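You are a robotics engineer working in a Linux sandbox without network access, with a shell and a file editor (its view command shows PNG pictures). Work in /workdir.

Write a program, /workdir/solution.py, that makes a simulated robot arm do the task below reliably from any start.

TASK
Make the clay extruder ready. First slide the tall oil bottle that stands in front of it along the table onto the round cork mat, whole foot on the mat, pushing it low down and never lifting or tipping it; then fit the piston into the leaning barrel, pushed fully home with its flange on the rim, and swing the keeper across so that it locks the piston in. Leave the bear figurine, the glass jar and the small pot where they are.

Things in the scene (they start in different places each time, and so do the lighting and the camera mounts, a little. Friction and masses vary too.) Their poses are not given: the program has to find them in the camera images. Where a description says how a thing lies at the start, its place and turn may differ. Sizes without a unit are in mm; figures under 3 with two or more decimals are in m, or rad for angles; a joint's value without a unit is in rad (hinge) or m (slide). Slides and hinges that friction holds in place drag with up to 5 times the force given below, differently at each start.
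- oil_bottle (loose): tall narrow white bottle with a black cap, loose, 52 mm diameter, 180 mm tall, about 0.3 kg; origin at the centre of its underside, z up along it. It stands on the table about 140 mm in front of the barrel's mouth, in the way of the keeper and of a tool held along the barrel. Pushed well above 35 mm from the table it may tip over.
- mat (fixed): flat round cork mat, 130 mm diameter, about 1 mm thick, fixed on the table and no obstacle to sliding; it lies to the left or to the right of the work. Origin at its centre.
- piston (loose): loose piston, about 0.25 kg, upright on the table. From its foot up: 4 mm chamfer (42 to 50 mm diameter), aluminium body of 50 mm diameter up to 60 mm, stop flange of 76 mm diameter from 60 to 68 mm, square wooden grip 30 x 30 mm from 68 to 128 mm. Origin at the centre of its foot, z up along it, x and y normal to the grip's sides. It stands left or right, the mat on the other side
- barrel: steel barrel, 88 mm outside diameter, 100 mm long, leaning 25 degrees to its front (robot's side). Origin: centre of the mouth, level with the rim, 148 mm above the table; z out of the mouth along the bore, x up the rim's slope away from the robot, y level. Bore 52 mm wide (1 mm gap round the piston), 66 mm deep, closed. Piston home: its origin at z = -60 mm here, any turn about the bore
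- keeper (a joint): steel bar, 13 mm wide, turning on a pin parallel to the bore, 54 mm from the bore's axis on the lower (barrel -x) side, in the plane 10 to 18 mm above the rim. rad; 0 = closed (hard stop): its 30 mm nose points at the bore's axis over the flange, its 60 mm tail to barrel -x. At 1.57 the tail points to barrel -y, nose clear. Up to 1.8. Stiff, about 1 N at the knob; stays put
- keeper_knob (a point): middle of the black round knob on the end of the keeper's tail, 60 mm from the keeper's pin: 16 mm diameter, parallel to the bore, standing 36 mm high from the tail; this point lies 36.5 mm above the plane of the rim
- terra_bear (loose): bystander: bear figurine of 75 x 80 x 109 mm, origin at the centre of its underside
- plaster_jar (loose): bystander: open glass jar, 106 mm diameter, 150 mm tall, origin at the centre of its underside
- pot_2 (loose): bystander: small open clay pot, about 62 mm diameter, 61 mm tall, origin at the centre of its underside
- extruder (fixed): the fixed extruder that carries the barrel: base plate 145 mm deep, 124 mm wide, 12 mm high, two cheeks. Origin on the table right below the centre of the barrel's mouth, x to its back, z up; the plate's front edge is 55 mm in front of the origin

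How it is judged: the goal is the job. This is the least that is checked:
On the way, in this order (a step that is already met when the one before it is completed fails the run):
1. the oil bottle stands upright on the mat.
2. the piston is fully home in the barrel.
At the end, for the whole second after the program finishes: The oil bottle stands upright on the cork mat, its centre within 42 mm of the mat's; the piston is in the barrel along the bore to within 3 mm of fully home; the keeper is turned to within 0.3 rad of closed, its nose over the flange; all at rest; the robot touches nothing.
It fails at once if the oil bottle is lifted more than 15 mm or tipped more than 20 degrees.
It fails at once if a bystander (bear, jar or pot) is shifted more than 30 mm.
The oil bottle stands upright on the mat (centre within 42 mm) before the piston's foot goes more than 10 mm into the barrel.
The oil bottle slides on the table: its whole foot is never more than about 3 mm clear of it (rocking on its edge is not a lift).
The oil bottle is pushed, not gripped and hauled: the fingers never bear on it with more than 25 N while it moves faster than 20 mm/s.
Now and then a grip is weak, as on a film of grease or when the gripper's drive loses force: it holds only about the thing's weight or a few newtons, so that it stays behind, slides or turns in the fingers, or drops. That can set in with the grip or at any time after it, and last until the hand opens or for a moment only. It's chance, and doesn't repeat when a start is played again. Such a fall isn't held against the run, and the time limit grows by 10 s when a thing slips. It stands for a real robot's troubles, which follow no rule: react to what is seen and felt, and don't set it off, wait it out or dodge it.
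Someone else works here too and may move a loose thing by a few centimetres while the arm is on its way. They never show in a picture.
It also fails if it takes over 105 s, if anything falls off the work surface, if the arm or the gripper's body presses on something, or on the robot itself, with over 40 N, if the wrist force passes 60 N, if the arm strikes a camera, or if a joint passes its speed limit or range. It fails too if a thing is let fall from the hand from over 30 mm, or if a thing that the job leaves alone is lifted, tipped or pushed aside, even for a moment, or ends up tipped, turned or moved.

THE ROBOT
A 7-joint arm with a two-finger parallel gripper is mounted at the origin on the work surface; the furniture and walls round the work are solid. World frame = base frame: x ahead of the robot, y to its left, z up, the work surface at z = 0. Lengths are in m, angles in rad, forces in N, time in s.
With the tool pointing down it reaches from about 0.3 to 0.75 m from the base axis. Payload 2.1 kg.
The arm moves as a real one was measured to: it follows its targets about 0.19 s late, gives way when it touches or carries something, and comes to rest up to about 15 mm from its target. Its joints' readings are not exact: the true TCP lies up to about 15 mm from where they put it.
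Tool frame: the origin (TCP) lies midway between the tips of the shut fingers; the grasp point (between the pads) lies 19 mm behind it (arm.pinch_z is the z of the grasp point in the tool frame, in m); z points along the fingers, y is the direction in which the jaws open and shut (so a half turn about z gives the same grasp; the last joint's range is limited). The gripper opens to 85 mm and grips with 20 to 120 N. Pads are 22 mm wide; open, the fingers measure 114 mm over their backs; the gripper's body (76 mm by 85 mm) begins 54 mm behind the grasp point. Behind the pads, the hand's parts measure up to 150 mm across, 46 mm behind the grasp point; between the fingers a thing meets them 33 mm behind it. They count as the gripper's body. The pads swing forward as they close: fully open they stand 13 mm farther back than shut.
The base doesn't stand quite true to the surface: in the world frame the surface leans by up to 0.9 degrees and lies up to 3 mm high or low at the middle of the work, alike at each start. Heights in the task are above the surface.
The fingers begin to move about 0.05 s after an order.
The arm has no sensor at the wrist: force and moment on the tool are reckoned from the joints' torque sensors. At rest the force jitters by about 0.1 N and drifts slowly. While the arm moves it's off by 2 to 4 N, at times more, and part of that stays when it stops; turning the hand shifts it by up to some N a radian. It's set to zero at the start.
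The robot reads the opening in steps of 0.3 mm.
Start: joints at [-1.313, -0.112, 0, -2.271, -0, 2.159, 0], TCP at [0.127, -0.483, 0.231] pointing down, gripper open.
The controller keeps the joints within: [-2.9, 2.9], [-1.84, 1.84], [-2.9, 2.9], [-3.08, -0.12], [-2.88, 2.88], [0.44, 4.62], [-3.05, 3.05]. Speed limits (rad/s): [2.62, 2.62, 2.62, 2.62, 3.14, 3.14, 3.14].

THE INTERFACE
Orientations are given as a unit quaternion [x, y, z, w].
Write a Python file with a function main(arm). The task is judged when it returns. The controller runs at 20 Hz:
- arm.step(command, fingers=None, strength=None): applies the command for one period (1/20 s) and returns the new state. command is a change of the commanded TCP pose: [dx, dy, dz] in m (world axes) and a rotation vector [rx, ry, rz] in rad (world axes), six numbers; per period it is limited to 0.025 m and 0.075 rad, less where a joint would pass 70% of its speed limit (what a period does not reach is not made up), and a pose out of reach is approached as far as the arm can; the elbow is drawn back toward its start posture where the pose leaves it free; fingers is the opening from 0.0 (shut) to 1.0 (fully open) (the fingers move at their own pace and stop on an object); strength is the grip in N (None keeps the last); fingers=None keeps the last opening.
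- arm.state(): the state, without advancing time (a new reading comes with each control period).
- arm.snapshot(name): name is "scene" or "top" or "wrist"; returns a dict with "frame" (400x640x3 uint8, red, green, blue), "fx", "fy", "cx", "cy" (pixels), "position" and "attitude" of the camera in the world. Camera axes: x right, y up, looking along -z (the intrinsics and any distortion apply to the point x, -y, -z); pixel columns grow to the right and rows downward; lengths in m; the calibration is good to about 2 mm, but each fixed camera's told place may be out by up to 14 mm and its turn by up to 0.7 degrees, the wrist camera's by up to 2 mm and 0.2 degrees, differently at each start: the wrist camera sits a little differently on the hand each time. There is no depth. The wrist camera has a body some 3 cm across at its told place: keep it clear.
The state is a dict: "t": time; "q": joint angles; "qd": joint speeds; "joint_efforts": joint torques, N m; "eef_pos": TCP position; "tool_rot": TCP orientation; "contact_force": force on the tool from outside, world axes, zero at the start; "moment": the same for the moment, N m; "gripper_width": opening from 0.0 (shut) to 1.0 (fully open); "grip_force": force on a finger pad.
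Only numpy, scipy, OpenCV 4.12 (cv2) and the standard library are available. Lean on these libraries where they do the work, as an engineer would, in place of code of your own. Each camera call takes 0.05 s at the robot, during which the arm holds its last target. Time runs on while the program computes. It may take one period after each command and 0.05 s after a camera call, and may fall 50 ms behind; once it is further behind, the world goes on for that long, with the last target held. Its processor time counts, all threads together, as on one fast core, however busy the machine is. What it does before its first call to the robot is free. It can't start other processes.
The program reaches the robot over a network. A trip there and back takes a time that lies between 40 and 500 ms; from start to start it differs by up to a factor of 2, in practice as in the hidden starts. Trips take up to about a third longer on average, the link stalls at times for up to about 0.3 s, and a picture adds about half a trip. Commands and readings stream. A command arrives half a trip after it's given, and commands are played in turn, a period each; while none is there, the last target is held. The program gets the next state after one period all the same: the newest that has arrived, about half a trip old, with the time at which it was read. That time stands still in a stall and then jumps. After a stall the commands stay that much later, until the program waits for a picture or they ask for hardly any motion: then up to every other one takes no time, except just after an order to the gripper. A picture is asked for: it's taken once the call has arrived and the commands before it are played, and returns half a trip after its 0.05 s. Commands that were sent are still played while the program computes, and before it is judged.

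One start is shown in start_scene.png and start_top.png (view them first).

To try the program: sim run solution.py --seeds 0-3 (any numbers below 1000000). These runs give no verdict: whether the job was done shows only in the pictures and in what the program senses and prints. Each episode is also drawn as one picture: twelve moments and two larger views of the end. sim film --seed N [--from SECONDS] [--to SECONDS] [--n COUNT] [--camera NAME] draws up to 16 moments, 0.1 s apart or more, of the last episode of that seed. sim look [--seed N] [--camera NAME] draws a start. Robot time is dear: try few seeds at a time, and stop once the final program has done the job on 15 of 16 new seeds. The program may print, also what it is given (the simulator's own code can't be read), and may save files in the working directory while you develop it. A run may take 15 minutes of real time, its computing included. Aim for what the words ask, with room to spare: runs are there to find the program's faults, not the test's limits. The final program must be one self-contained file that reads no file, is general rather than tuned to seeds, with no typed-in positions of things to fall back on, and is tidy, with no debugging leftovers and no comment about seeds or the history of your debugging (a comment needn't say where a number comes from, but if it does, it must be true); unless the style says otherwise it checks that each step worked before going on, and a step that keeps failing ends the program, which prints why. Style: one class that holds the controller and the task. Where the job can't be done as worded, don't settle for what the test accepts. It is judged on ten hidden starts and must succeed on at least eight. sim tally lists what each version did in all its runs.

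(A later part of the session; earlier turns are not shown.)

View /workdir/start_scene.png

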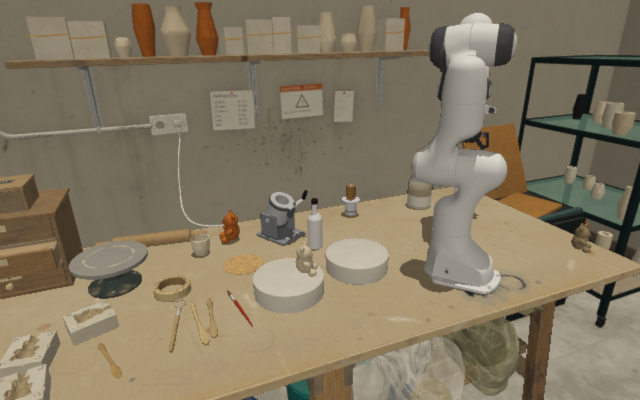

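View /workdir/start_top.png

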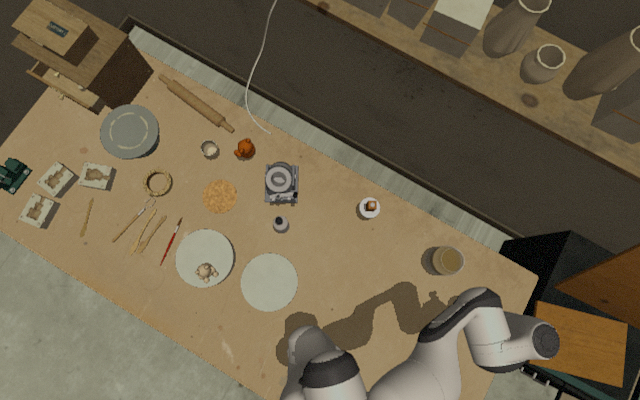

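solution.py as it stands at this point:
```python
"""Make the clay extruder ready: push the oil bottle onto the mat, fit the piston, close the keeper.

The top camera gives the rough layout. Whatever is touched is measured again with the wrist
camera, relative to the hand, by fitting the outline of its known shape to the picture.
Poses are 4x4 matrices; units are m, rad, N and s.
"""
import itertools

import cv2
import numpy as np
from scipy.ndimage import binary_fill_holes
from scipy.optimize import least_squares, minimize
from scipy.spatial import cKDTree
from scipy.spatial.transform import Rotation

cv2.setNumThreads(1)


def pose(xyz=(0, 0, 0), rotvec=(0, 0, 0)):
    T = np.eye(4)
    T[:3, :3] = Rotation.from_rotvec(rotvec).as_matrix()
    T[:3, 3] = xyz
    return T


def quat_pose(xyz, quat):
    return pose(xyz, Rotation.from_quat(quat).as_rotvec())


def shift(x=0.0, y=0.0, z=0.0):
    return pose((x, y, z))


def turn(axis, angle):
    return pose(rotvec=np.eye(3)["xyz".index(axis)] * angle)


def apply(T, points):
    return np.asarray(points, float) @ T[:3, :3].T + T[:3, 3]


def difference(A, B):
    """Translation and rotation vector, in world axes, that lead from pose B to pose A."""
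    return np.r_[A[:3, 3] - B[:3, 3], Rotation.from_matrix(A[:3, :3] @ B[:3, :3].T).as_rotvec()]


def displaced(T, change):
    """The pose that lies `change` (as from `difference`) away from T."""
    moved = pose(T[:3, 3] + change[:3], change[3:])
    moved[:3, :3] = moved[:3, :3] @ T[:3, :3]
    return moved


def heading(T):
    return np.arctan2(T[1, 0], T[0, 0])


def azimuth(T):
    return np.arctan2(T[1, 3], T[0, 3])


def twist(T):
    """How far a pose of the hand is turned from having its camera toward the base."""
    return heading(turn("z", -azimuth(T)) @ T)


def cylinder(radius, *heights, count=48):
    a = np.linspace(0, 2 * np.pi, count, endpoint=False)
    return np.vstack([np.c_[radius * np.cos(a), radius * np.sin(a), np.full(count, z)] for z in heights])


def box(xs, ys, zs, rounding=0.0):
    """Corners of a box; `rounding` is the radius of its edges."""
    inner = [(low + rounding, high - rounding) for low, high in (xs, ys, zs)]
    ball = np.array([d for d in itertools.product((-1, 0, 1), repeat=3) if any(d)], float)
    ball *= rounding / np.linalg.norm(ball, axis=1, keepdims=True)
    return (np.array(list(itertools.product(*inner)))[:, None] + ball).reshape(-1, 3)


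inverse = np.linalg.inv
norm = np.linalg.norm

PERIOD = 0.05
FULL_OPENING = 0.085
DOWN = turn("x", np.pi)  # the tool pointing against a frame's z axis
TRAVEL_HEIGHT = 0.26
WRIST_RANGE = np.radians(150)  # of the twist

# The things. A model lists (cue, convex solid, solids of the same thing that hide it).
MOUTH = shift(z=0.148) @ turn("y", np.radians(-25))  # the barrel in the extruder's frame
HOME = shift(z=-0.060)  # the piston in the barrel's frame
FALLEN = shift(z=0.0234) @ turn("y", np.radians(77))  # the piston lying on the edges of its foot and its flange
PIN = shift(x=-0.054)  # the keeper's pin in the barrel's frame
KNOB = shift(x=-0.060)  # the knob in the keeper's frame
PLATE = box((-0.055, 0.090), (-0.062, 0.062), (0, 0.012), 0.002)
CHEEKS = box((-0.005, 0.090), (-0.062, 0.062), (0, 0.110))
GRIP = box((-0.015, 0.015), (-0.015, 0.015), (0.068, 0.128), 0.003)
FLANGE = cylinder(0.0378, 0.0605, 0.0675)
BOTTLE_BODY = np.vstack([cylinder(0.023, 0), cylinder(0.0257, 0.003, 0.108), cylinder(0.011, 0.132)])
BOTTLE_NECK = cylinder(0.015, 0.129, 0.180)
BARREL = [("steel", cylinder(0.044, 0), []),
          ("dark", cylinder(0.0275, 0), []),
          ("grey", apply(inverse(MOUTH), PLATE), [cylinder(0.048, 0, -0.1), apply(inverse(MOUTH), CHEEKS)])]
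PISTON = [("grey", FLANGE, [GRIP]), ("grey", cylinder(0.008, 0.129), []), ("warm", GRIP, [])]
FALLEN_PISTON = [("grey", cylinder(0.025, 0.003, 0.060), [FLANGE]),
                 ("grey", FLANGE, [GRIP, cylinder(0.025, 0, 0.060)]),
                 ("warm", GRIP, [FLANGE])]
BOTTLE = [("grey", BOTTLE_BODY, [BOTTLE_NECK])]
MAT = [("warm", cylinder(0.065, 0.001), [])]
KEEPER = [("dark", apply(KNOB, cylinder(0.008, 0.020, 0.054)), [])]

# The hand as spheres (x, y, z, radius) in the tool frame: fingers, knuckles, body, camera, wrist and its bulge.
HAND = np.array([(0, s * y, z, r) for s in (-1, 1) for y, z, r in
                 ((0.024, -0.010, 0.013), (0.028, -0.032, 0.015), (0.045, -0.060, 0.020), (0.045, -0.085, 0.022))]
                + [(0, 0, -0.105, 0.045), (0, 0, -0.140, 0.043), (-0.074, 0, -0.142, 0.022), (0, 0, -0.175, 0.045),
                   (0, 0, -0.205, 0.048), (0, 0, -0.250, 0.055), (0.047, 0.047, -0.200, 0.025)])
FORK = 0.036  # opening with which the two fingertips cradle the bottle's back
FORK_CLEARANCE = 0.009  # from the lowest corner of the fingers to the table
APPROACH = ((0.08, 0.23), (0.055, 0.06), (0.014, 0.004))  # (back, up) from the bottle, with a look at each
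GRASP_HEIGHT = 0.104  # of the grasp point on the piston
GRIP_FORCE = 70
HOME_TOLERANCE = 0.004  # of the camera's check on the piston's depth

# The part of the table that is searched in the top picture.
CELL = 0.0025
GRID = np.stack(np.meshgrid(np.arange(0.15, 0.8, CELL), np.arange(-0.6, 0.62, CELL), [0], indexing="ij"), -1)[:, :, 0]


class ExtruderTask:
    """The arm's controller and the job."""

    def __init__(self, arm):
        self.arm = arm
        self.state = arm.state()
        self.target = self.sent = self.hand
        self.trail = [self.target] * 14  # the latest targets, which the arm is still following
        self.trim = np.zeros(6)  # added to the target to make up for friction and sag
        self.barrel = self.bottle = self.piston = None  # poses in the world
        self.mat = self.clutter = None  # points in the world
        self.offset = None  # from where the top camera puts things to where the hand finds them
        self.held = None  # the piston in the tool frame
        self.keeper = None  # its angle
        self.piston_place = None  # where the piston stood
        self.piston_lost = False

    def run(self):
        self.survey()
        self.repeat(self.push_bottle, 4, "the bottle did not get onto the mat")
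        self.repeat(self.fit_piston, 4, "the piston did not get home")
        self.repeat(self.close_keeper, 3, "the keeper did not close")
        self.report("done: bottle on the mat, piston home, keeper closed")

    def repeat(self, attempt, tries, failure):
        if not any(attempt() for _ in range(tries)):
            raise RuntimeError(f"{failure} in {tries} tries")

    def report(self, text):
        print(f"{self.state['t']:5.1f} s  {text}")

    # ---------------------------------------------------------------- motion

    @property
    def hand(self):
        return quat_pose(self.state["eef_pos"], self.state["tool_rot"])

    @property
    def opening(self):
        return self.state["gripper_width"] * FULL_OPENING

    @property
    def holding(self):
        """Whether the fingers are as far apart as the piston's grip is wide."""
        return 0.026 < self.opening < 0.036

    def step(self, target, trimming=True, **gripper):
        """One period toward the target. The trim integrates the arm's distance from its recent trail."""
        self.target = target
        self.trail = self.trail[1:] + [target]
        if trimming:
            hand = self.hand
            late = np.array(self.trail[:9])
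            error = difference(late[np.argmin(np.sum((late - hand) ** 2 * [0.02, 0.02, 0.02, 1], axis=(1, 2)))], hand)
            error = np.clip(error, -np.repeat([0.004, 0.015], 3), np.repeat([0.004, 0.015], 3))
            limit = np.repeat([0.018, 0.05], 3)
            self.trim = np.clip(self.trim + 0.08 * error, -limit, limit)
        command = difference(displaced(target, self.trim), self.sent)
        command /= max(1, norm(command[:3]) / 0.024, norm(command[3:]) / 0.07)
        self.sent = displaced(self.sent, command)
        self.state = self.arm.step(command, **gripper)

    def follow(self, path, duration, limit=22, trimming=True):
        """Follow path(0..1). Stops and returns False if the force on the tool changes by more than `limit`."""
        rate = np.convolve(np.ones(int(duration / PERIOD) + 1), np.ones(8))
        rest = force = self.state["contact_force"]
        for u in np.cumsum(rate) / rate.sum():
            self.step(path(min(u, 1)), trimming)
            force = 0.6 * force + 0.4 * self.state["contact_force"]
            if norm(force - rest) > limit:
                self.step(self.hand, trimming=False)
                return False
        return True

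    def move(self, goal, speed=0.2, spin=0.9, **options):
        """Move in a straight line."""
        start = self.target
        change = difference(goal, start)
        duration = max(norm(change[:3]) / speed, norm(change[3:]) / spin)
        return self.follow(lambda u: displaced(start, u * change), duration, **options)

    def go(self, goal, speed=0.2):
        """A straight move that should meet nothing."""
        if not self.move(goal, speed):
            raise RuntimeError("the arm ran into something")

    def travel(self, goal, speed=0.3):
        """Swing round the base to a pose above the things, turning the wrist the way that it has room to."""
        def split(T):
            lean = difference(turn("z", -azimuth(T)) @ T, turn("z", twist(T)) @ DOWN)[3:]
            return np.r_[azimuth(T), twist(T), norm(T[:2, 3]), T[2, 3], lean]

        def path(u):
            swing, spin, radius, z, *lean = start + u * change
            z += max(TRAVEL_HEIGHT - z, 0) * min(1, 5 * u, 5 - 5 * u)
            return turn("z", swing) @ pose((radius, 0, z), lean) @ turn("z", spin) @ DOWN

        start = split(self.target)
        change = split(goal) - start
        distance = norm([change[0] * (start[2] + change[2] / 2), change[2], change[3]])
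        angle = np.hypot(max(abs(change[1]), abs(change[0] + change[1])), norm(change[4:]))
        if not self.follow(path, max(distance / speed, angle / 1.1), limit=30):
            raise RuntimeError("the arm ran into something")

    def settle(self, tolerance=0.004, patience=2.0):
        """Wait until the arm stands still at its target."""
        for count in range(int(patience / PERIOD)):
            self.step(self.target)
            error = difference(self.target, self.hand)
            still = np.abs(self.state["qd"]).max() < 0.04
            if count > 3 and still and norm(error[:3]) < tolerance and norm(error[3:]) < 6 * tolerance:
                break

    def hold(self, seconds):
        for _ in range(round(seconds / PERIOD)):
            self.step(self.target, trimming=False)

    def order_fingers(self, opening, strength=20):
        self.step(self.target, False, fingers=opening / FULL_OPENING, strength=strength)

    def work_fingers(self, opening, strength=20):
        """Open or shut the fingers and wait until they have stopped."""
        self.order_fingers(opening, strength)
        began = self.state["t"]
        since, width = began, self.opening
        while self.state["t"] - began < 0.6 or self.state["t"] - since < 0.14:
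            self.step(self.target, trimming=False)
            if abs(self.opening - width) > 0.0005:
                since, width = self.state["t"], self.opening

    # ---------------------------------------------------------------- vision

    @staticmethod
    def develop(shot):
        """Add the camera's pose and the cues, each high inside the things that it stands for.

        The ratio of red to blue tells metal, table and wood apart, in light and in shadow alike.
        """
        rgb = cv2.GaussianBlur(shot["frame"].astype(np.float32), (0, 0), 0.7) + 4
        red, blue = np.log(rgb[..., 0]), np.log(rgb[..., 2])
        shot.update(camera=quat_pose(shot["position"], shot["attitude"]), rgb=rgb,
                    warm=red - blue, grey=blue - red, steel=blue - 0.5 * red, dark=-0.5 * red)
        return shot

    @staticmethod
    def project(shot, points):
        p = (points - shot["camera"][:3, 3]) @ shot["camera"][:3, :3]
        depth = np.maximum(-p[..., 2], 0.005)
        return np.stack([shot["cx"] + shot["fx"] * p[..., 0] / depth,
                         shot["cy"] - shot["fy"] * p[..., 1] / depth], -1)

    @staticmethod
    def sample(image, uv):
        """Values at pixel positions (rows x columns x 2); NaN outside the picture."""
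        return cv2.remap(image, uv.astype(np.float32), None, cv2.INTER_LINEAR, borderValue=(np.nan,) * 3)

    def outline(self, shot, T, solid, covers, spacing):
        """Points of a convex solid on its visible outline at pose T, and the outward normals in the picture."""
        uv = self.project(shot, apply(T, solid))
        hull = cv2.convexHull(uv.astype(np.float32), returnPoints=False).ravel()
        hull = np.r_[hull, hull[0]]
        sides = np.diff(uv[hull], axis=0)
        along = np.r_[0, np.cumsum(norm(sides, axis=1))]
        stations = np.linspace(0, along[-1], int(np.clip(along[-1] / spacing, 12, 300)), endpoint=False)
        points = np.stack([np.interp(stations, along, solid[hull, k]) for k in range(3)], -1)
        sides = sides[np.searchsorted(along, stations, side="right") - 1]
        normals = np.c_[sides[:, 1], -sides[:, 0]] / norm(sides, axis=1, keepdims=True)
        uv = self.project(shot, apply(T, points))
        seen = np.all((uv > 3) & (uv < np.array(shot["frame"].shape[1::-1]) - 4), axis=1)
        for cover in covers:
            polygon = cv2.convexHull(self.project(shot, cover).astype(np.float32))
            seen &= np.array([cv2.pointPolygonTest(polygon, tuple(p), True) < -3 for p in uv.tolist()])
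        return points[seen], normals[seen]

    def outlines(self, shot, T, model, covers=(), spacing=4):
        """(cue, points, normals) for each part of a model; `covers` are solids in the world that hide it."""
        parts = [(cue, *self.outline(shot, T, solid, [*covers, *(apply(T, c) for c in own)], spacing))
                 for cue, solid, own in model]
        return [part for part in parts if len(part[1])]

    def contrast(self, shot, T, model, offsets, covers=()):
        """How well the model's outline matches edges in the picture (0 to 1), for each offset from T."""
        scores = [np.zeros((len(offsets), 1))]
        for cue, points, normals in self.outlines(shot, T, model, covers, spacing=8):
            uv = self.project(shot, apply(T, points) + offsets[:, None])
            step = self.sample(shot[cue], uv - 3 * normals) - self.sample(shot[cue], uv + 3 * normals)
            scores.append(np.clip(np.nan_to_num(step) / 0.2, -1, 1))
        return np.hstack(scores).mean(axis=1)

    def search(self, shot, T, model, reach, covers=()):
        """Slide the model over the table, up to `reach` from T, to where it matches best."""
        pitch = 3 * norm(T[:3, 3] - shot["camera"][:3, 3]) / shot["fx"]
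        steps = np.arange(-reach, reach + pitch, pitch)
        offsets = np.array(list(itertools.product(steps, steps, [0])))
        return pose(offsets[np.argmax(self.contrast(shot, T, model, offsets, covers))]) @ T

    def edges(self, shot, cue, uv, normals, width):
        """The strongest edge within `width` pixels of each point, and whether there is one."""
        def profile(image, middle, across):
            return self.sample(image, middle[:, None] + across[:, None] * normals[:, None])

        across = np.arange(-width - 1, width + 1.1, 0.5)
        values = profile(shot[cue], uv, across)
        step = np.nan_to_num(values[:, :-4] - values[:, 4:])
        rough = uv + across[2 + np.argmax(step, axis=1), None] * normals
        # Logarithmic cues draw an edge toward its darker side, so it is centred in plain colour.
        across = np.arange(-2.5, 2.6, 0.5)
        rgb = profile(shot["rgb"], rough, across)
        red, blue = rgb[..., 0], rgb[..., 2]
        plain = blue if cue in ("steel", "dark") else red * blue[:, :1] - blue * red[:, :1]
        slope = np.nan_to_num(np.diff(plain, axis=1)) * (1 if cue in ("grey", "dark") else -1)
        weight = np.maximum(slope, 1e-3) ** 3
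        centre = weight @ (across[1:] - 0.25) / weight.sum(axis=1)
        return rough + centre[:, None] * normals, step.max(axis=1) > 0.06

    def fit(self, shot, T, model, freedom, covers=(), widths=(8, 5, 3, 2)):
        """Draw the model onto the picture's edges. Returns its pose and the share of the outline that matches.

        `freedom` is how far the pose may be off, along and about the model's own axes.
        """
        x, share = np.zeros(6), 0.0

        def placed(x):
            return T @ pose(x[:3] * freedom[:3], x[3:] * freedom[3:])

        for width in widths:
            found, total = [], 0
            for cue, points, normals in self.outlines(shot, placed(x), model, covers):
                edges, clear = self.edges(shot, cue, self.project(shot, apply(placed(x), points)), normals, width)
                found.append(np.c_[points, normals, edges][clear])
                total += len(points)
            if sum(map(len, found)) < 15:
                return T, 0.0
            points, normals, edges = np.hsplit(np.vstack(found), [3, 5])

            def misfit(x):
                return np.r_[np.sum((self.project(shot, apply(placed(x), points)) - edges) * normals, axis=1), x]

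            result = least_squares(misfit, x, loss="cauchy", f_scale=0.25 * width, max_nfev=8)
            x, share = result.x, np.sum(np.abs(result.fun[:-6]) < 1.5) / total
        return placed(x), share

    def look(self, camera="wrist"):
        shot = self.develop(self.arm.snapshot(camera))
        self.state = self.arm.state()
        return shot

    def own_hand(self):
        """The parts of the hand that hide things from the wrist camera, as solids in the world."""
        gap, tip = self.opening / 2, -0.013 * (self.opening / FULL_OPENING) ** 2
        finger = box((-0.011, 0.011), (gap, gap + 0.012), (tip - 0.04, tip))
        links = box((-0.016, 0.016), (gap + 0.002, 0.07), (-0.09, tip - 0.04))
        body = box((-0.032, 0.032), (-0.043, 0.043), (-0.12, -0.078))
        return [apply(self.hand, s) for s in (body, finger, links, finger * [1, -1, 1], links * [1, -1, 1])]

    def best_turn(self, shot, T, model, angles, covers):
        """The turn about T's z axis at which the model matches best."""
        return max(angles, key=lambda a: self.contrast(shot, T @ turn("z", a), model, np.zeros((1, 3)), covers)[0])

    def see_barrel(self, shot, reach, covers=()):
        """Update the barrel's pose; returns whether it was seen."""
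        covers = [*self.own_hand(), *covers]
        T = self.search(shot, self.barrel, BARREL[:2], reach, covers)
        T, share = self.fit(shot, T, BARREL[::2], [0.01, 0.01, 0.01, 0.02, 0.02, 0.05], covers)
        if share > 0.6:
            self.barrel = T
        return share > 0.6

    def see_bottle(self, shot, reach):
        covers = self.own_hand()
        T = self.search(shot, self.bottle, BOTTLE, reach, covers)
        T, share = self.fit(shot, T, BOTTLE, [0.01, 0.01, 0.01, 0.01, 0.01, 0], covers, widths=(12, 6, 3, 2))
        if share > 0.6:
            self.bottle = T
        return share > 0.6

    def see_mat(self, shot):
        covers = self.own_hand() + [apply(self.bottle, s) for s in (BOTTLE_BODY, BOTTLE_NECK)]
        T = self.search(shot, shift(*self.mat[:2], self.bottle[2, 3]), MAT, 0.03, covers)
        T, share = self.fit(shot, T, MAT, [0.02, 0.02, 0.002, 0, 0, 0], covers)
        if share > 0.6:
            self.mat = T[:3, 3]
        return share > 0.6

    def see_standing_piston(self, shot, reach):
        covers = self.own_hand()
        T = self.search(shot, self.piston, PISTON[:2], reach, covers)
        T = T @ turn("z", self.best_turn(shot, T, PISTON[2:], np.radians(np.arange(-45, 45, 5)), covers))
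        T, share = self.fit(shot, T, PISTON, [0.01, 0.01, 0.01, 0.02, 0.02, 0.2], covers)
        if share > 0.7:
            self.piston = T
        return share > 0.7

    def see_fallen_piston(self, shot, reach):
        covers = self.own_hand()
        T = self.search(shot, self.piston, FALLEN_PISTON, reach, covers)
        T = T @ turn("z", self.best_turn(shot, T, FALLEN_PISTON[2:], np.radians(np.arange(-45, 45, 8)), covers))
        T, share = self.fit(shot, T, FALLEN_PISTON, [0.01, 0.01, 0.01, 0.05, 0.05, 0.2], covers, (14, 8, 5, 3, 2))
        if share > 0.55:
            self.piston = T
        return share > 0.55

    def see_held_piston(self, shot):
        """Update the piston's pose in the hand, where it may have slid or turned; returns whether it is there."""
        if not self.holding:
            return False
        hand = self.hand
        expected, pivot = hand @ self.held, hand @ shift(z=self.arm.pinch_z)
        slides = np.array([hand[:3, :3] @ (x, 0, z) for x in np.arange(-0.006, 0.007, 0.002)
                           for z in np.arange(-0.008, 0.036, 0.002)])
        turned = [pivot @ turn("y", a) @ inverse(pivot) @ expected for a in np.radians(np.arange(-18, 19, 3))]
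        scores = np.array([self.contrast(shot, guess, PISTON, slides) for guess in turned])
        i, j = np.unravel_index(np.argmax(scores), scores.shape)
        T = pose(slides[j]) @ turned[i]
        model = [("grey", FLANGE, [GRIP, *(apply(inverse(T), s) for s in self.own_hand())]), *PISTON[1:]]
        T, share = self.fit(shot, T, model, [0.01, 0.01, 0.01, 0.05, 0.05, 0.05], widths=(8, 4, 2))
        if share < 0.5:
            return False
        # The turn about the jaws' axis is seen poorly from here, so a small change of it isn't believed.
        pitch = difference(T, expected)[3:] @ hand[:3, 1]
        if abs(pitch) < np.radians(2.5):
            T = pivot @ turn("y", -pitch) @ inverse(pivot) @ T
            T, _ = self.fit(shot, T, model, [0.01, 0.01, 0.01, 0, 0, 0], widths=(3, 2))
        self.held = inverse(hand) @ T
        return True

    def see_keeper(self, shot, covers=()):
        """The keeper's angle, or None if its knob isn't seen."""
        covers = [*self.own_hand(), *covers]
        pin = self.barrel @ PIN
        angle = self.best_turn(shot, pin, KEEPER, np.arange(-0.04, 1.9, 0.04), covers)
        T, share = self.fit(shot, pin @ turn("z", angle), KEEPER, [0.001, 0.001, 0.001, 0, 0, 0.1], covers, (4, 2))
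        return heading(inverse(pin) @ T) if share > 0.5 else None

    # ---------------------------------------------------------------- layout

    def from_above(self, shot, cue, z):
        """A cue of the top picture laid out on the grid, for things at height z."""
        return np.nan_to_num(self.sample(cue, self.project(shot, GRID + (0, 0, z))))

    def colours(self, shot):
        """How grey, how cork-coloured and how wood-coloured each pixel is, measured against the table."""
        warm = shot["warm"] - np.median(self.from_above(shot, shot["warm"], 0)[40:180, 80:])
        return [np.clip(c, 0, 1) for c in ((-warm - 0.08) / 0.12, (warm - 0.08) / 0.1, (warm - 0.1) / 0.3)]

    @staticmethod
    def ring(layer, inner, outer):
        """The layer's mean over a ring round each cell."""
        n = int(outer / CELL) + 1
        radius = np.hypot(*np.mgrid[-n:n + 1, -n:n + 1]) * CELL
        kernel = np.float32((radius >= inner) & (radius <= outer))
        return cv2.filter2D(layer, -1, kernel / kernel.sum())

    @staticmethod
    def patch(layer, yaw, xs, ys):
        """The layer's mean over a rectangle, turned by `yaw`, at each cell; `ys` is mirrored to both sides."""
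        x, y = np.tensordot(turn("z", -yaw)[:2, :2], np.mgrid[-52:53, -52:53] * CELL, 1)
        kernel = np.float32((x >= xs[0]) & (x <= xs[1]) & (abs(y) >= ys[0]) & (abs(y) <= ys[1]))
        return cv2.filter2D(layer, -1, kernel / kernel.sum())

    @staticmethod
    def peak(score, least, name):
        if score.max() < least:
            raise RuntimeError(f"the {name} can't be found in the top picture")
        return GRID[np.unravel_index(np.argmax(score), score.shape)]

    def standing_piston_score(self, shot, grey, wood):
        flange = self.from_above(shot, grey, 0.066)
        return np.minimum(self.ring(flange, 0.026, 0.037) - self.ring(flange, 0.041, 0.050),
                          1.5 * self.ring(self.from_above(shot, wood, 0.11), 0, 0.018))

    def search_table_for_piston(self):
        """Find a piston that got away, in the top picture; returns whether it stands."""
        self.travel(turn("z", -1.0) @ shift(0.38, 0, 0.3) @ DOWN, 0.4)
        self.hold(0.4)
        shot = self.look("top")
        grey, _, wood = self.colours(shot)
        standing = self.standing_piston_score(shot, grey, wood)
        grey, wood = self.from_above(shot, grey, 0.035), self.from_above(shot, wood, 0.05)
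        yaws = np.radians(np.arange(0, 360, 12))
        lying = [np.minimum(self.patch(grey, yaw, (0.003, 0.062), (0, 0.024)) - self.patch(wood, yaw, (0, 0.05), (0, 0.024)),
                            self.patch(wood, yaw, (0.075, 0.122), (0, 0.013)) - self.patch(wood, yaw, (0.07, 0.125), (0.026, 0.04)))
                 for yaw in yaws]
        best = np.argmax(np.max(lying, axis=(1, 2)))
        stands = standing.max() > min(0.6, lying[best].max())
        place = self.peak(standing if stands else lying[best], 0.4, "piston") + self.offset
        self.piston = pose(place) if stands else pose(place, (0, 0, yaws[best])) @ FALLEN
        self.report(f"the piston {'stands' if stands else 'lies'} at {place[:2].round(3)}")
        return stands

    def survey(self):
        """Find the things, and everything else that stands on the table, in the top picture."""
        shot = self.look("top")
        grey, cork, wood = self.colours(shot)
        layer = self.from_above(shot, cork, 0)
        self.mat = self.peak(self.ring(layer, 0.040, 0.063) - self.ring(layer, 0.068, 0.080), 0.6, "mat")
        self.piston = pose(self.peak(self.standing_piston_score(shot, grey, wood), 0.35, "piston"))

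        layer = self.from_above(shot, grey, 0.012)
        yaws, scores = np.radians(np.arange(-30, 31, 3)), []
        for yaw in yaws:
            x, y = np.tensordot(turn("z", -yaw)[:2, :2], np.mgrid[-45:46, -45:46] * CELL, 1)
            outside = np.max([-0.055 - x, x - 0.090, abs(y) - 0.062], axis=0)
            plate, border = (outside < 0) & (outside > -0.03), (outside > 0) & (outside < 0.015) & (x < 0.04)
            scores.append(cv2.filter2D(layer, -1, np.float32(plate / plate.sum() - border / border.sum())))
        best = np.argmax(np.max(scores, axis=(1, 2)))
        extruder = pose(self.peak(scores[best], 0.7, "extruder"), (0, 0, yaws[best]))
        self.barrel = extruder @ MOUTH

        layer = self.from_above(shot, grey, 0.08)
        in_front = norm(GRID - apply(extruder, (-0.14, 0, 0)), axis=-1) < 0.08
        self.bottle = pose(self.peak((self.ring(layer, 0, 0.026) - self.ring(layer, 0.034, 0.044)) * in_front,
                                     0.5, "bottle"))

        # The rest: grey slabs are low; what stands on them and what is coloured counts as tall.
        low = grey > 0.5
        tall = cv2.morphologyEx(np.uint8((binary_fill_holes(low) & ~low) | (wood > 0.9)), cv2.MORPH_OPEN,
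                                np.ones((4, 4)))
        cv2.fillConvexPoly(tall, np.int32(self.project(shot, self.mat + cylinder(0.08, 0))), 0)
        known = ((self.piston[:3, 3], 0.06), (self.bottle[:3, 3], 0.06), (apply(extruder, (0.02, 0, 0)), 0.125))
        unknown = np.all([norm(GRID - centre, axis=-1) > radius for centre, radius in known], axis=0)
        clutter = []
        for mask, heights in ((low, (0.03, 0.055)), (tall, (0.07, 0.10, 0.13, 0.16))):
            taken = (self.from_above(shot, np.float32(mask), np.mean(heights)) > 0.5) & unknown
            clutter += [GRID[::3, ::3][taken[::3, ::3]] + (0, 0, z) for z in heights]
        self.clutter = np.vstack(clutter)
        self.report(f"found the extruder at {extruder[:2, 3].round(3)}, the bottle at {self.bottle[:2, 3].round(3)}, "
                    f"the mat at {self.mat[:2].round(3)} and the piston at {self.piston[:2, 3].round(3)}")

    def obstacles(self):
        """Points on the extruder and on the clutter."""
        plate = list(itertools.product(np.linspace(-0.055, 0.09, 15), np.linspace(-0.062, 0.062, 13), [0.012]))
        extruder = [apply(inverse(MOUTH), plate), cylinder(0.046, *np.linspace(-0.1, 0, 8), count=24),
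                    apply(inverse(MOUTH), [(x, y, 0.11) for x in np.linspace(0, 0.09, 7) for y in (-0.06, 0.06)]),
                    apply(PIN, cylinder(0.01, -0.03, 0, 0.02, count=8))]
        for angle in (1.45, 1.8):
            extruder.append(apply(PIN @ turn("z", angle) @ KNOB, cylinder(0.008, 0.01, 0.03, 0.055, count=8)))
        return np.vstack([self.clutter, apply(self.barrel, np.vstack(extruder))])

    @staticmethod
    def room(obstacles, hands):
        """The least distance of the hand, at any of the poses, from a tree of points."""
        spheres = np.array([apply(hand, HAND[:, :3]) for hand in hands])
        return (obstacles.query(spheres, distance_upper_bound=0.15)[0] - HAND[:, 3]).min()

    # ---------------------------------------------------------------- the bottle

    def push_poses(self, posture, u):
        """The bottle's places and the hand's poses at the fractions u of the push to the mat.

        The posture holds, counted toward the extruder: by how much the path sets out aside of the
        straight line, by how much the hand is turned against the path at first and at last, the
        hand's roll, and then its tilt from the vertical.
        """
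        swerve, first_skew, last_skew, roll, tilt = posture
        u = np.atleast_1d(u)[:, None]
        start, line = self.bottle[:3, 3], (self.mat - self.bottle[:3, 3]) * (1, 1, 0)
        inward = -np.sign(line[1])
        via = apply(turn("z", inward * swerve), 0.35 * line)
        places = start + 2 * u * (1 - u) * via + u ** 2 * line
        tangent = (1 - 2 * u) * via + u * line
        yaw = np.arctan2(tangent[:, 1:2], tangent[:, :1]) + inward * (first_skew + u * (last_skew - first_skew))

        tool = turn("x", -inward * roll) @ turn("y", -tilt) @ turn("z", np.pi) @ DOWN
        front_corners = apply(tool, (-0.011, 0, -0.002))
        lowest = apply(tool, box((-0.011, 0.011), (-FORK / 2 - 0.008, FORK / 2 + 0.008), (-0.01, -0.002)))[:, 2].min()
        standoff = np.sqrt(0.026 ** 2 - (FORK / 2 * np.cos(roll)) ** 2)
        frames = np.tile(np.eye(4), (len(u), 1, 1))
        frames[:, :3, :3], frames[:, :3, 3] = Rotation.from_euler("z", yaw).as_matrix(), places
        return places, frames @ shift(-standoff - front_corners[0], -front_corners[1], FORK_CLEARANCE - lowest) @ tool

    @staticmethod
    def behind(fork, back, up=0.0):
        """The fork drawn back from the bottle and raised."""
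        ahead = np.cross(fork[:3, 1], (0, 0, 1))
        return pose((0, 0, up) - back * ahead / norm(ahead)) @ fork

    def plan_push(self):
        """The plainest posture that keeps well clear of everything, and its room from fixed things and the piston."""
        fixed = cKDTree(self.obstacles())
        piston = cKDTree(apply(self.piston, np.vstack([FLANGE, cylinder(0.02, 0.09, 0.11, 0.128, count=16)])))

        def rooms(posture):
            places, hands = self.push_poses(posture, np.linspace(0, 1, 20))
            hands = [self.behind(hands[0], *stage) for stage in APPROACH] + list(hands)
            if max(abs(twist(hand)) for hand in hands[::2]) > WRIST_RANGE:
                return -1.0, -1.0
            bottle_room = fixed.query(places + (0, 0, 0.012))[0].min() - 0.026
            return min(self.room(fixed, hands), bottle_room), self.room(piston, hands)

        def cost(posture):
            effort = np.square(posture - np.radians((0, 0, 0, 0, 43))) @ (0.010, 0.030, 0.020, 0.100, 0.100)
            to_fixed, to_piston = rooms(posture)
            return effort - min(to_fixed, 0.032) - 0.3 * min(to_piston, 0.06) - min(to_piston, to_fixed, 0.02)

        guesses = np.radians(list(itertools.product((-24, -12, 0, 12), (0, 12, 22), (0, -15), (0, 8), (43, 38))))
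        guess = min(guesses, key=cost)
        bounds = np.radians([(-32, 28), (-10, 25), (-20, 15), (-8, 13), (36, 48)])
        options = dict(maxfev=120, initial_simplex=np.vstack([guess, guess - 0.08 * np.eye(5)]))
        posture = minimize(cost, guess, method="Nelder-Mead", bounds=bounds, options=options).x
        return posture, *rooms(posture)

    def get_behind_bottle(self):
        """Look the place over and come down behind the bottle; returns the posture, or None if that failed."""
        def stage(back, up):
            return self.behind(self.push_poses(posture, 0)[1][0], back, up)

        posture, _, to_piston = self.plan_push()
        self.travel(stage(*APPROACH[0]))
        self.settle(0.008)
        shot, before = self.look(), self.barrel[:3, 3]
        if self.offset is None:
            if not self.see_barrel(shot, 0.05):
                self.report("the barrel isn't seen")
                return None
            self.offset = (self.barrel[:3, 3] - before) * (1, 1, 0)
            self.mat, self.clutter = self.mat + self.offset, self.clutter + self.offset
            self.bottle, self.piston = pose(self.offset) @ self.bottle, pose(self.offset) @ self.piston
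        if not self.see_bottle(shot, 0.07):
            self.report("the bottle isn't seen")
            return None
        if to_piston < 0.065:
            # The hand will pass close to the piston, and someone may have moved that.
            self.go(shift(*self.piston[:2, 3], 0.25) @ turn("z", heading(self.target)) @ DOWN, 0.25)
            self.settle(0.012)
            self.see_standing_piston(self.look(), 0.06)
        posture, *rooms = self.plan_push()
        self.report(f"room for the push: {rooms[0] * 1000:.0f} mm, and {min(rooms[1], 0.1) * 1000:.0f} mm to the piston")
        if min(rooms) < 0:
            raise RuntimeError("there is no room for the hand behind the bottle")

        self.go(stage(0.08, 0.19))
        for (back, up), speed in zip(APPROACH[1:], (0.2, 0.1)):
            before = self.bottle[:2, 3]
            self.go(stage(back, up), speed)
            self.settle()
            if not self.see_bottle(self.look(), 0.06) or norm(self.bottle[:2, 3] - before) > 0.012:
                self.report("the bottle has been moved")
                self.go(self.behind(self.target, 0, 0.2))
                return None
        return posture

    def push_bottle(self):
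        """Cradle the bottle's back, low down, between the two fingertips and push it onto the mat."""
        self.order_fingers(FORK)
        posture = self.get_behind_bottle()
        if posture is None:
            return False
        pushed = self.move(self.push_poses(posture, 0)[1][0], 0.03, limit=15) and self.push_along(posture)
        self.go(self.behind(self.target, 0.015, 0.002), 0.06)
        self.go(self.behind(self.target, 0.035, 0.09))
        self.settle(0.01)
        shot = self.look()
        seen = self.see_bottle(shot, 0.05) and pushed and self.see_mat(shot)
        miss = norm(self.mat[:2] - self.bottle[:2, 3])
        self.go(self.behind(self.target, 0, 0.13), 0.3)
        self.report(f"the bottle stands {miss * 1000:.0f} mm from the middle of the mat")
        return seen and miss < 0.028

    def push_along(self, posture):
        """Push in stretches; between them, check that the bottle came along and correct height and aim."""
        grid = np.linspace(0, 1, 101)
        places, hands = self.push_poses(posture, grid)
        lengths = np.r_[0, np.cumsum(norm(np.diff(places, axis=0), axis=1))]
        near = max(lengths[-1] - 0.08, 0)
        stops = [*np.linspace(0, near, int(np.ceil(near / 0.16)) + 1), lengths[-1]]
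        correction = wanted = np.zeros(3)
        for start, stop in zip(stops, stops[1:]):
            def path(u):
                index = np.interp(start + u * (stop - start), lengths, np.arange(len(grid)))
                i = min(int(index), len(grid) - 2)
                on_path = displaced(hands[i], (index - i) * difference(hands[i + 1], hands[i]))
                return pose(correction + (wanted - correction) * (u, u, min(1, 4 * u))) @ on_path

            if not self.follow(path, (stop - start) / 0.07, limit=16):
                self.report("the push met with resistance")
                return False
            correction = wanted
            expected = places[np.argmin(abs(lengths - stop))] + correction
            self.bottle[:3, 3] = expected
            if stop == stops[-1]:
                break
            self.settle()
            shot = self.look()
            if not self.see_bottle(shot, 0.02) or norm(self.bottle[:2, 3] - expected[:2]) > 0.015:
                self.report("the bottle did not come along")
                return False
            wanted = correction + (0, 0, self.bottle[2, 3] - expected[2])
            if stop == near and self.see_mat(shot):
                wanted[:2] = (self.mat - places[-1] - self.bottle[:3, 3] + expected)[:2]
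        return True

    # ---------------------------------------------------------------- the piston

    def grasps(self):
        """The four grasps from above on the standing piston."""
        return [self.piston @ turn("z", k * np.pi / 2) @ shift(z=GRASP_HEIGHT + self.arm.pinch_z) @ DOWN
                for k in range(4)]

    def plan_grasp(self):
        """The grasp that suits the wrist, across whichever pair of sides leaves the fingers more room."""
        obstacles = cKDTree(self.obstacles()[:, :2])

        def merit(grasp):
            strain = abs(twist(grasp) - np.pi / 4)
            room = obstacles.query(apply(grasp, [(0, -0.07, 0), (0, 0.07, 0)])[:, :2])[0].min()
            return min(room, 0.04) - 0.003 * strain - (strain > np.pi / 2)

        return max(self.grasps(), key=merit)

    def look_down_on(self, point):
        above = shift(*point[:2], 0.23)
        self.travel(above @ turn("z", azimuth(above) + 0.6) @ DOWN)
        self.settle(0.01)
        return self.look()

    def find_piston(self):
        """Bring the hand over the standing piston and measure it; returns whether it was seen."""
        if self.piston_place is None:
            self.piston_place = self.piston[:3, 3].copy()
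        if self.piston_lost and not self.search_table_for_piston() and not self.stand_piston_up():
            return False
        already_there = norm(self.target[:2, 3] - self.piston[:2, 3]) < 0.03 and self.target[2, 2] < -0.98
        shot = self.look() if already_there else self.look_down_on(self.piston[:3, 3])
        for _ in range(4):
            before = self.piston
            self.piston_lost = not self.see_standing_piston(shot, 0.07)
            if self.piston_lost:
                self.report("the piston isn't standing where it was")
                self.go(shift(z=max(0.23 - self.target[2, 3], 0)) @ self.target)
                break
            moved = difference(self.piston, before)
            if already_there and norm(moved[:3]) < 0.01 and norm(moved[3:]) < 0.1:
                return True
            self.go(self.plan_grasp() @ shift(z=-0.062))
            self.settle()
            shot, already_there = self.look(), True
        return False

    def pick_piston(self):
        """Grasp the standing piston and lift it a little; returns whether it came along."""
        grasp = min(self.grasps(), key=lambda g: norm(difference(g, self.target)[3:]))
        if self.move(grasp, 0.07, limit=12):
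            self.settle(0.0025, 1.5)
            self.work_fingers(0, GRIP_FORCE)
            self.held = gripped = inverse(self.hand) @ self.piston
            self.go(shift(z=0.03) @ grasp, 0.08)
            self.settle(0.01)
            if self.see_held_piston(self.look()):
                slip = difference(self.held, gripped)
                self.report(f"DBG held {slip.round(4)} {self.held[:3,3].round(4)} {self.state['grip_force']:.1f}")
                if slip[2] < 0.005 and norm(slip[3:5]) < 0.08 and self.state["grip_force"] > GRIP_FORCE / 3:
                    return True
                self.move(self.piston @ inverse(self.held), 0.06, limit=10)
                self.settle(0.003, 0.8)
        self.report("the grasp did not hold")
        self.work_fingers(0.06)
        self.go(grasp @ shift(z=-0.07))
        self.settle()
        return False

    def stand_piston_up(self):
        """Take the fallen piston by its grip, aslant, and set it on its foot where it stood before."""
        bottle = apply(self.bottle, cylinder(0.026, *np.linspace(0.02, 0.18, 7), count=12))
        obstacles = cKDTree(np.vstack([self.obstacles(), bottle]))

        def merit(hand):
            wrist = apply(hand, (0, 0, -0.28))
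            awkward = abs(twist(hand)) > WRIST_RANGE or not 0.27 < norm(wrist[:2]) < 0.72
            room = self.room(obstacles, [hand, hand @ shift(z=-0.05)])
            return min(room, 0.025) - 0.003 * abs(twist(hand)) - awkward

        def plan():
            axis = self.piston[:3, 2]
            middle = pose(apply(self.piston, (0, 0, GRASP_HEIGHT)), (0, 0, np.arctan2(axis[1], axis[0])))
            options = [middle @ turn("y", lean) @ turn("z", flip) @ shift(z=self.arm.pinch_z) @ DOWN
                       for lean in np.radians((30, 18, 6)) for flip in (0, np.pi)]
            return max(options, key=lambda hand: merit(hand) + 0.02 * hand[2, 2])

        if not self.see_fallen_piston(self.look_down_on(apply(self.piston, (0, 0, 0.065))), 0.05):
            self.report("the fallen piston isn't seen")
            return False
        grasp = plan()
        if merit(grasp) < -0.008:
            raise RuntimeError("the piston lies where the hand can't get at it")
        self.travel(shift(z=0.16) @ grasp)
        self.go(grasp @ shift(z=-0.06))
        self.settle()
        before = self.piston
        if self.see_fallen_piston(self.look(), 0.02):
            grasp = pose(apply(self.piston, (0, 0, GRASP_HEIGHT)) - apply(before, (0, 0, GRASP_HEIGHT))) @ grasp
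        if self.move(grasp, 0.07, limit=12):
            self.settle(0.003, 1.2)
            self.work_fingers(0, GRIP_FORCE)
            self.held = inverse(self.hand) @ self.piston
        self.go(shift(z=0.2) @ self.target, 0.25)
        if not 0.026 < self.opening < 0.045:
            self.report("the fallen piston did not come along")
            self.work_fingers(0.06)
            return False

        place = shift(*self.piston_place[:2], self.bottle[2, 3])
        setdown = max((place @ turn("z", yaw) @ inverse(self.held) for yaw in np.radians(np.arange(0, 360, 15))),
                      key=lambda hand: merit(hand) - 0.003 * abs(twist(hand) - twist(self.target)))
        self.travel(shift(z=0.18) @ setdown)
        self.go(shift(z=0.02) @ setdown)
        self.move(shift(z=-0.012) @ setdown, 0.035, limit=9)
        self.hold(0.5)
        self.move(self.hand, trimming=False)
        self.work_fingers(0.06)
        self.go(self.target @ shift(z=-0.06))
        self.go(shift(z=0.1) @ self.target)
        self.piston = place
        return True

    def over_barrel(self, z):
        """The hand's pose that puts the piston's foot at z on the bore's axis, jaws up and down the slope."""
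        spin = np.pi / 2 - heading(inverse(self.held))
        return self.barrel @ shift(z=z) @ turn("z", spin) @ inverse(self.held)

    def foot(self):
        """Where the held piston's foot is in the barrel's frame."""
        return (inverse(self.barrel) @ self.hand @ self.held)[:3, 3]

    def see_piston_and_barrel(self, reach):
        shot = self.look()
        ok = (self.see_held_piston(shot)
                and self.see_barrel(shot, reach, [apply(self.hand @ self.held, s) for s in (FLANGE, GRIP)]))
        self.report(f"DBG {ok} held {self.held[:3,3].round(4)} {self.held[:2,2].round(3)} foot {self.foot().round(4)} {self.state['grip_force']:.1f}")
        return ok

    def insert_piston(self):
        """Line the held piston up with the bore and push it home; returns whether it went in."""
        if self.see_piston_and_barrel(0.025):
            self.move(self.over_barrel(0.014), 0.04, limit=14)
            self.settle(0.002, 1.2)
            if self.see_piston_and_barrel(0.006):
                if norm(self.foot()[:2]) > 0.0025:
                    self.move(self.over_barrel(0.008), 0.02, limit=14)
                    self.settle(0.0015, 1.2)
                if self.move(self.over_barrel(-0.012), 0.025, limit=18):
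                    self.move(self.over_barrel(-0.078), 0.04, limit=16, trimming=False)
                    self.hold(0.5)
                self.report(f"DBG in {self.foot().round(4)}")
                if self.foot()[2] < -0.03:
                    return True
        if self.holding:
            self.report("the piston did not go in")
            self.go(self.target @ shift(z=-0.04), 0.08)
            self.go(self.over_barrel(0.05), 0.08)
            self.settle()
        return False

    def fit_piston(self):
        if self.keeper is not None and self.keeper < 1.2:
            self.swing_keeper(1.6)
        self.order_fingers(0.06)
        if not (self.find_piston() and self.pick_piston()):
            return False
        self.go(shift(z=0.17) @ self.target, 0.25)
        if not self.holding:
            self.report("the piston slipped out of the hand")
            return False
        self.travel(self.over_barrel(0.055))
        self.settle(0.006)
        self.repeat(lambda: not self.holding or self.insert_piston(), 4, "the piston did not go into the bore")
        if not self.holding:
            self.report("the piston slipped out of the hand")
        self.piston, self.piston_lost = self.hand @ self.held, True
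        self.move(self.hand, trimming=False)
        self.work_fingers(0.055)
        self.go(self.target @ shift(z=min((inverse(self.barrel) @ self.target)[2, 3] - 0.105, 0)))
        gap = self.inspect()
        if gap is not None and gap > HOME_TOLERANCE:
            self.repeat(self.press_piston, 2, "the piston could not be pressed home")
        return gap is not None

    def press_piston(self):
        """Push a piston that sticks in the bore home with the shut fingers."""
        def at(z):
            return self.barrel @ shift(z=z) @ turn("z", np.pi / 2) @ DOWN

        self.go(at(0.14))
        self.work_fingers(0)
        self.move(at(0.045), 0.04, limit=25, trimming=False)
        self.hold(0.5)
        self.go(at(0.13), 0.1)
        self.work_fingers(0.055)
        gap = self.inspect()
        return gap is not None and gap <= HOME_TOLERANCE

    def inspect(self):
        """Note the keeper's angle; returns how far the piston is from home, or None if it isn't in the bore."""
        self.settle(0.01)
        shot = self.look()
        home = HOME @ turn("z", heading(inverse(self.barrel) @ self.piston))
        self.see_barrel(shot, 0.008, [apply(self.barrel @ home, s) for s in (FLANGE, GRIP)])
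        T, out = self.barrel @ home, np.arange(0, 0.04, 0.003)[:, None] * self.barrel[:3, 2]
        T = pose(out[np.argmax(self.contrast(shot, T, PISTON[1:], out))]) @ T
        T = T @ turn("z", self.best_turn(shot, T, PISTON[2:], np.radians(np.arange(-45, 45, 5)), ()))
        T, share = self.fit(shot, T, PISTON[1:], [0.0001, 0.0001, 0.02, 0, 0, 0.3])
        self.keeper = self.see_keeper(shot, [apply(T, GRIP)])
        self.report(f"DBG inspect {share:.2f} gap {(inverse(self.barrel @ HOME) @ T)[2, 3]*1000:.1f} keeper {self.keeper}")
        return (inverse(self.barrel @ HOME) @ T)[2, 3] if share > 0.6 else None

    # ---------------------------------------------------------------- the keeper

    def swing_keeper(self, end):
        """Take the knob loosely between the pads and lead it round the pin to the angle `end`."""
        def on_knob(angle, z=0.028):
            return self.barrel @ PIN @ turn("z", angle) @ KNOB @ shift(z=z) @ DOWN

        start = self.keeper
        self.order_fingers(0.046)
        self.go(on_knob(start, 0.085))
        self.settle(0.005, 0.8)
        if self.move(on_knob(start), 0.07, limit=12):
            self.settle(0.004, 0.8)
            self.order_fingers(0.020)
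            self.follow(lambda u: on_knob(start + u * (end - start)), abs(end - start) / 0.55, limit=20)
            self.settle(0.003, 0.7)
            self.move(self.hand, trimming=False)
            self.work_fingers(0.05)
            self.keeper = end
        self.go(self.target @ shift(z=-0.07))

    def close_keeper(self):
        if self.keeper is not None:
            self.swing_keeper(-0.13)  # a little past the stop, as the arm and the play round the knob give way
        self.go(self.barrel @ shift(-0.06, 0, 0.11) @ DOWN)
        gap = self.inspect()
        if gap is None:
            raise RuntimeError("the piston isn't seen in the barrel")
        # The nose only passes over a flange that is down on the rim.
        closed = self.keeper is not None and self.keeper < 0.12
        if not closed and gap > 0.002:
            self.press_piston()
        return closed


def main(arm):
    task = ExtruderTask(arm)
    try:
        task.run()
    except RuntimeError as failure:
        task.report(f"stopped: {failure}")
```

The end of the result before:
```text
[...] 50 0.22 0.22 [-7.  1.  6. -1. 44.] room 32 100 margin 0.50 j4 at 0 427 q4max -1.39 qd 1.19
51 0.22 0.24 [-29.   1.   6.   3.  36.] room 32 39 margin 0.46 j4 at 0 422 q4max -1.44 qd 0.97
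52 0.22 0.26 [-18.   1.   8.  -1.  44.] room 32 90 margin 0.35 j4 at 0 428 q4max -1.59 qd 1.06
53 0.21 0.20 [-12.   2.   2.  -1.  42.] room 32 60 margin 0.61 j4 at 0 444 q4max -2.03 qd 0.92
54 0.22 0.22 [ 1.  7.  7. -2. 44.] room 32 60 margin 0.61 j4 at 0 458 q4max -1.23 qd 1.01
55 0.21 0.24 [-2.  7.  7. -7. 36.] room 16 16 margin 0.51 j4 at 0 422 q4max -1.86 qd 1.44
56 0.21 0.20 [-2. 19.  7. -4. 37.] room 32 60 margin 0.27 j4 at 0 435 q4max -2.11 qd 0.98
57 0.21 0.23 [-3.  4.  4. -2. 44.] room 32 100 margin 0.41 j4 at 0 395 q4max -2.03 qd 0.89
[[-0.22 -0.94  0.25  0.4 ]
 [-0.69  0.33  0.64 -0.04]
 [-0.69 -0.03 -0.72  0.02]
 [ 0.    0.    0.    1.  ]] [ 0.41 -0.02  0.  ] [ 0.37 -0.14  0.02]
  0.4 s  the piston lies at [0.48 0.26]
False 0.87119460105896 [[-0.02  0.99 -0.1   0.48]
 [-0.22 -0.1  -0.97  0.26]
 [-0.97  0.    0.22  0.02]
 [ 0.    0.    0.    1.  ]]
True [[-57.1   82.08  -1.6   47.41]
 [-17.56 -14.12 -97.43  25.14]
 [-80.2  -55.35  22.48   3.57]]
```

```bash
cd /workdir; python3 - <<'E'
s=open('solution.py').read()
def rep(a,b):
    global s
    assert a in s,a
    s=s.replace(a,b)
rep('''    @staticmethod
    def room(''','''    @staticmethod
    def reachable(hand):
        """Whether the arm can take the pose well within its joints' ranges."""
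        wrist = apply(hand, (0, 0, -0.28))
        return abs(twist(hand)) < np.radians(150) and norm(wrist[:2]) > 0.27 and norm(wrist - (0, 0, 0.333)) < 0.745

    @staticmethod
    def room(''')
rep("WRIST_RANGE = np.radians(150)  # of the twist\n","")
rep("if max(abs(twist(hand)) for hand in hands[::2]) > WRIST_RANGE:","if not all(map(self.reachable, hands[::2])):")
rep('''            wrist = apply(hand, (0, 0, -0.28))
            awkward = abs(twist(hand)) > WRIST_RANGE or not 0.27 < norm(wrist[:2]) < 0.72
''','''            awkward = not (self.reachable(hand) and self.reachable(shift(z=0.18) @ hand))
''')
open('solution.py','w').write(s)
E
python3 t_plan.py | grep margin | awk '{m=$(NF-9); if (m<0.3 || $(NF-2)>-1.2 || $(NF-12)<20) print}'; cat solution.py dev_tail.py > dev.py; sim run dev.py --seeds 24,55,23,13,44,37
```

```text
23 0.21 0.23 [-18.   4.   5.  -3.  38.] room 32 60 margin 0.46 j4 at 0 449 q4max -1.08 qd 1.43
seed 24: ran (68.86 s, 1.11 s of it while the program computed)
  peaks (forces smoothed over 0.04 s; joint_speed as a share of its limit): {'wrist_N': 20.43, 'joint_speed': 0.31}; upsets: ['piston was moved 35 mm at 5.3 s']
  printed:
      0.2 s  found the extruder at [0.54  0.137], the bottle at [0.403 0.137], the mat at [ 0.455 -0.215] and the piston at [0.49  0.302]
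      8.2 s  room for the push: 13 mm, and 13 mm to the piston
     27.9 s  the bottle stands 6 mm from the middle of the mat
     40.6 s  DBG held [ 0.0011  0.0009  0.0006  0.0039  0.     -0.0084] [ 0.0024 -0.0001  0.0854] 69.1
     44.7 s  DBG True held [ 0.0027 -0.0003  0.0846] [-0.002  0.003] foot [-0.0003  0.0057  0.0558] 69.1
     46.9 s  DBG True held [ 0.0026 -0.      0.0847] [-0.002  0.001] foot [ 0.0001 -0.0008  0.0151] 69.1
     50.9 s  DBG in [-0.0007  0.0005 -0.061 ]
     54.8 s  DBG inspect 1.00 gap -1.2 keeper 1.64865401510066
     67.4 s  DBG inspect 1.00 gap -0.2 keeper 0.09119759878467751
     67.4 s  done: bottle on the mat, piston home, keeper closed
    key 3638
seed 55: ran (72.49 s, 1.23 s of it while the program computed)
  peaks (forces smoothed over 0.04 s; joint_speed as a share of its limit): {'wrist_N': 23.88, 'joint_speed': 0.42}; upsets: ['piston was moved 21 mm at 10.0 s']
  printed:
      0.2 s  found the extruder at [0.565 0.175], the bottle at [0.425 0.197], the mat at [ 0.46  -0.285] and the piston at [0.515 0.315]
      8.6 s  room for the push: 22 mm, and 32 mm to the piston
     32.7 s  the bottle stands 4 mm from the middle of the mat
     44.6 s  DBG held [ 0.0004 -0.0002  0.0001  0.003   0.     -0.0074] [ 0.0016 -0.0018  0.0853] 69.0
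     48.9 s  DBG True held [ 0.0017 -0.0024  0.0842] [-0.003  0.011] foot [0.0016 0.0053 0.0548] 68.9
     51.8 s  DBG True held [ 0.0012 -0.0024  0.0841] [-0.003  0.011] foot [ 0.0005 -0.0014  0.0153] 69.0
     55.8 s  DBG in [-0.0007 -0.0002 -0.0601]
     59.6 s  DBG inspect 0.99 gap -1.6 keeper 1.6016860922014986
     71.0 s  DBG inspect 1.00 gap 0.9 keeper 0.027954004496437947
     71.0 s  done: bottle on the mat, piston home, keeper closed
    key 7589
seed 23: ran (76.79 s, 1.21 s of it while the program computed)
  peaks (forces smoothed over 0.04 s; joint_speed as a share of its limit): {'wrist_N': 11.8, 'joint_speed': 0.44}; upsets: ['piston was moved 27 mm at 7.6 s']
  printed:
      0.3 s  found the extruder at [0.615 0.127], the bottle at [0.478 0.16 ], the mat at [ 0.458 -0.295] and the piston at [0.54  0.435]
      9.6 s  room for the push: 32 mm, and 60 mm to the piston
     34.3 s  the bottle stands 8 mm from the middle of the mat
     48.4 s  DBG held [ 0.0006 -0.0009  0.0009  0.0025  0.      0.0001] [-0.001  -0.0015  0.0861] 69.1
     53.4 s  DBG True held [-0.0006 -0.0023  0.0849] [0.001 0.004] foot [-0.0003 -0.0001  0.0552] 69.2
     56.3 s  DBG True held [-0.0008 -0.0021  0.0841] [0.001 0.004] foot [ 0.0025 -0.      0.0154] 69.2
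     60.4 s  DBG in [-0.001   0.0005 -0.0597]
     63.4 s  DBG inspect 1.00 gap -0.3 keeper 1.6705191155846786
     75.3 s  DBG inspect 1.00 gap 1.7 keeper 0.06927676423694257
     75.3 s  done: bottle on the mat, piston home, keeper closed
    key 0773
seed 13: ran (67.53 s, 0.98 s of it while the program computed)
  peaks (forces smoothed over 0.04 s; joint_speed as a share of its limit): {'wrist_N': 11.29, 'joint_speed': 0.32}; upsets: ['piston was moved 32 mm at 26.4 s']
  printed:
      0.2 s  found the extruder at [0.648 0.155], the bottle at [0.503 0.177], the mat at [0.573 0.402] and the piston at [ 0.455 -0.38 ]
      5.8 s  room for the push: 32 mm, and 100 mm to the piston
     23.1 s  the bottle stands 4 mm from the middle of the mat
     36.6 s  DBG held [ 0.0009 -0.0021  0.0007 -0.0044  0.     -0.0043] [ 0.0014 -0.0018  0.0864] 69.1
     42.5 s  DBG True held [ 0.0007 -0.0018  0.0844] [ 0.002 -0.006] foot [-0.0053 -0.0066  0.0537] 69.2
     45.2 s  DBG True held [ 0.0012 -0.0017  0.0851] [ 0.002 -0.005] foot [0.0024 0.0009 0.013 ] 69.2
     50.8 s  DBG in [-0.0012  0.0012 -0.0601]
     54.3 s  DBG inspect 0.87 gap -1.0 keeper 1.4588163725689116
     66.0 s  DBG inspect 0.99 gap 0.9 keeper 0.05248085750863469
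     66.0 s  done: bottle on the mat, piston home, keeper closed
    key 8861
seed 44: ran (69.48 s, 1.11 s of it while the program computed)
  peaks (forces smoothed over 0.04 s; joint_speed as a share of its limit): {'wrist_N': 17.62, 'joint_speed': 0.37}
  printed:
      0.2 s  found the extruder at [0.63  0.062], the bottle at [0.485 0.04 ], the mat at [ 0.478 -0.23 ] and the piston at [0.648 0.305]
      8.7 s  room for the push: 32 mm, and 60 mm to the piston
     27.9 s  the bottle stands 3 mm from the middle of the mat
     40.2 s  DBG held [-0.0009 -0.0007  0.0008  0.0036  0.     -0.0019] [-0.0021  0.      0.0857] 69.1
     45.9 s  DBG True held [-0.0019  0.      0.0838] [0.001 0.002] foot [0.0003 0.0056 0.0557] 69.2
     48.1 s  DBG True held [-0.0022 -0.0012  0.0847] [0.001 0.005] foot [ 0.0007 -0.0016  0.0134] 69.2
     52.0 s  DBG in [-0.0005  0.0013 -0.06  ]
     56.1 s  DBG inspect 1.00 gap -0.5 keeper 1.7100060364550438
     68.0 s  DBG inspect 1.00 gap 0.1 keeper 0.001046551072278984
     68.0 s  done: bottle on the mat, piston home, keeper closed
    key 3352
seed 37: ran (68.15 s, 1.24 s of it while the program computed)
  peaks (forces smoothed over 0.04 s; joint_speed as a share of its limit): {'wrist_N': 16.71, 'joint_speed': 0.34}
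  printed:
      0.2 s  found the extruder at [0.583 0.1  ], the bottle at [0.44  0.085], the mat at [ 0.493 -0.273] and the piston at [0.53 0.24]
      8.2 s  room for the push: 32 mm, and 20 mm to the piston
     27.9 s  the bottle stands 2 mm from the middle of the mat
     40.4 s  DBG held [ 0.0016 -0.0004  0.0003 -0.0021  0.     -0.0035] [ 0.0023 -0.0006  0.0863] 69.4
     44.5 s  DBG True held [ 0.003  -0.0008  0.0854] [-0.003 -0.002] foot [-0.0001  0.0055  0.056 ] 69.5
     46.9 s  DBG True held [ 0.0022 -0.0006  0.0854] [-0.003 -0.003] foot [-0.0003 -0.0019  0.0155] 69.4
     50.9 s  DBG in [-0.0003  0.0004 -0.0607]
     54.2 s  DBG inspect 1.00 gap -1.6 keeper 1.5325550299696418
     66.7 s  DBG inspect 1.00 gap -0.4 keeper 0.020913743824265914
     66.7 s  done: bottle on the mat, piston home, keeper closed
    key 8329
seed 13 drawn, picture: /workdir/pics/film_19_13.png
seed 23 drawn, picture: /workdir/pics/film_19_23.png
seed 24 drawn, picture: /workdir/pics/film_19_24.png
seed 37 drawn, picture: /workdir/pics/film_19_37.png
seed 44 drawn, picture: /workdir/pics/film_19_44.png
seed 55 drawn, picture: /workdir/pics/film_19_55.png
6 run
```

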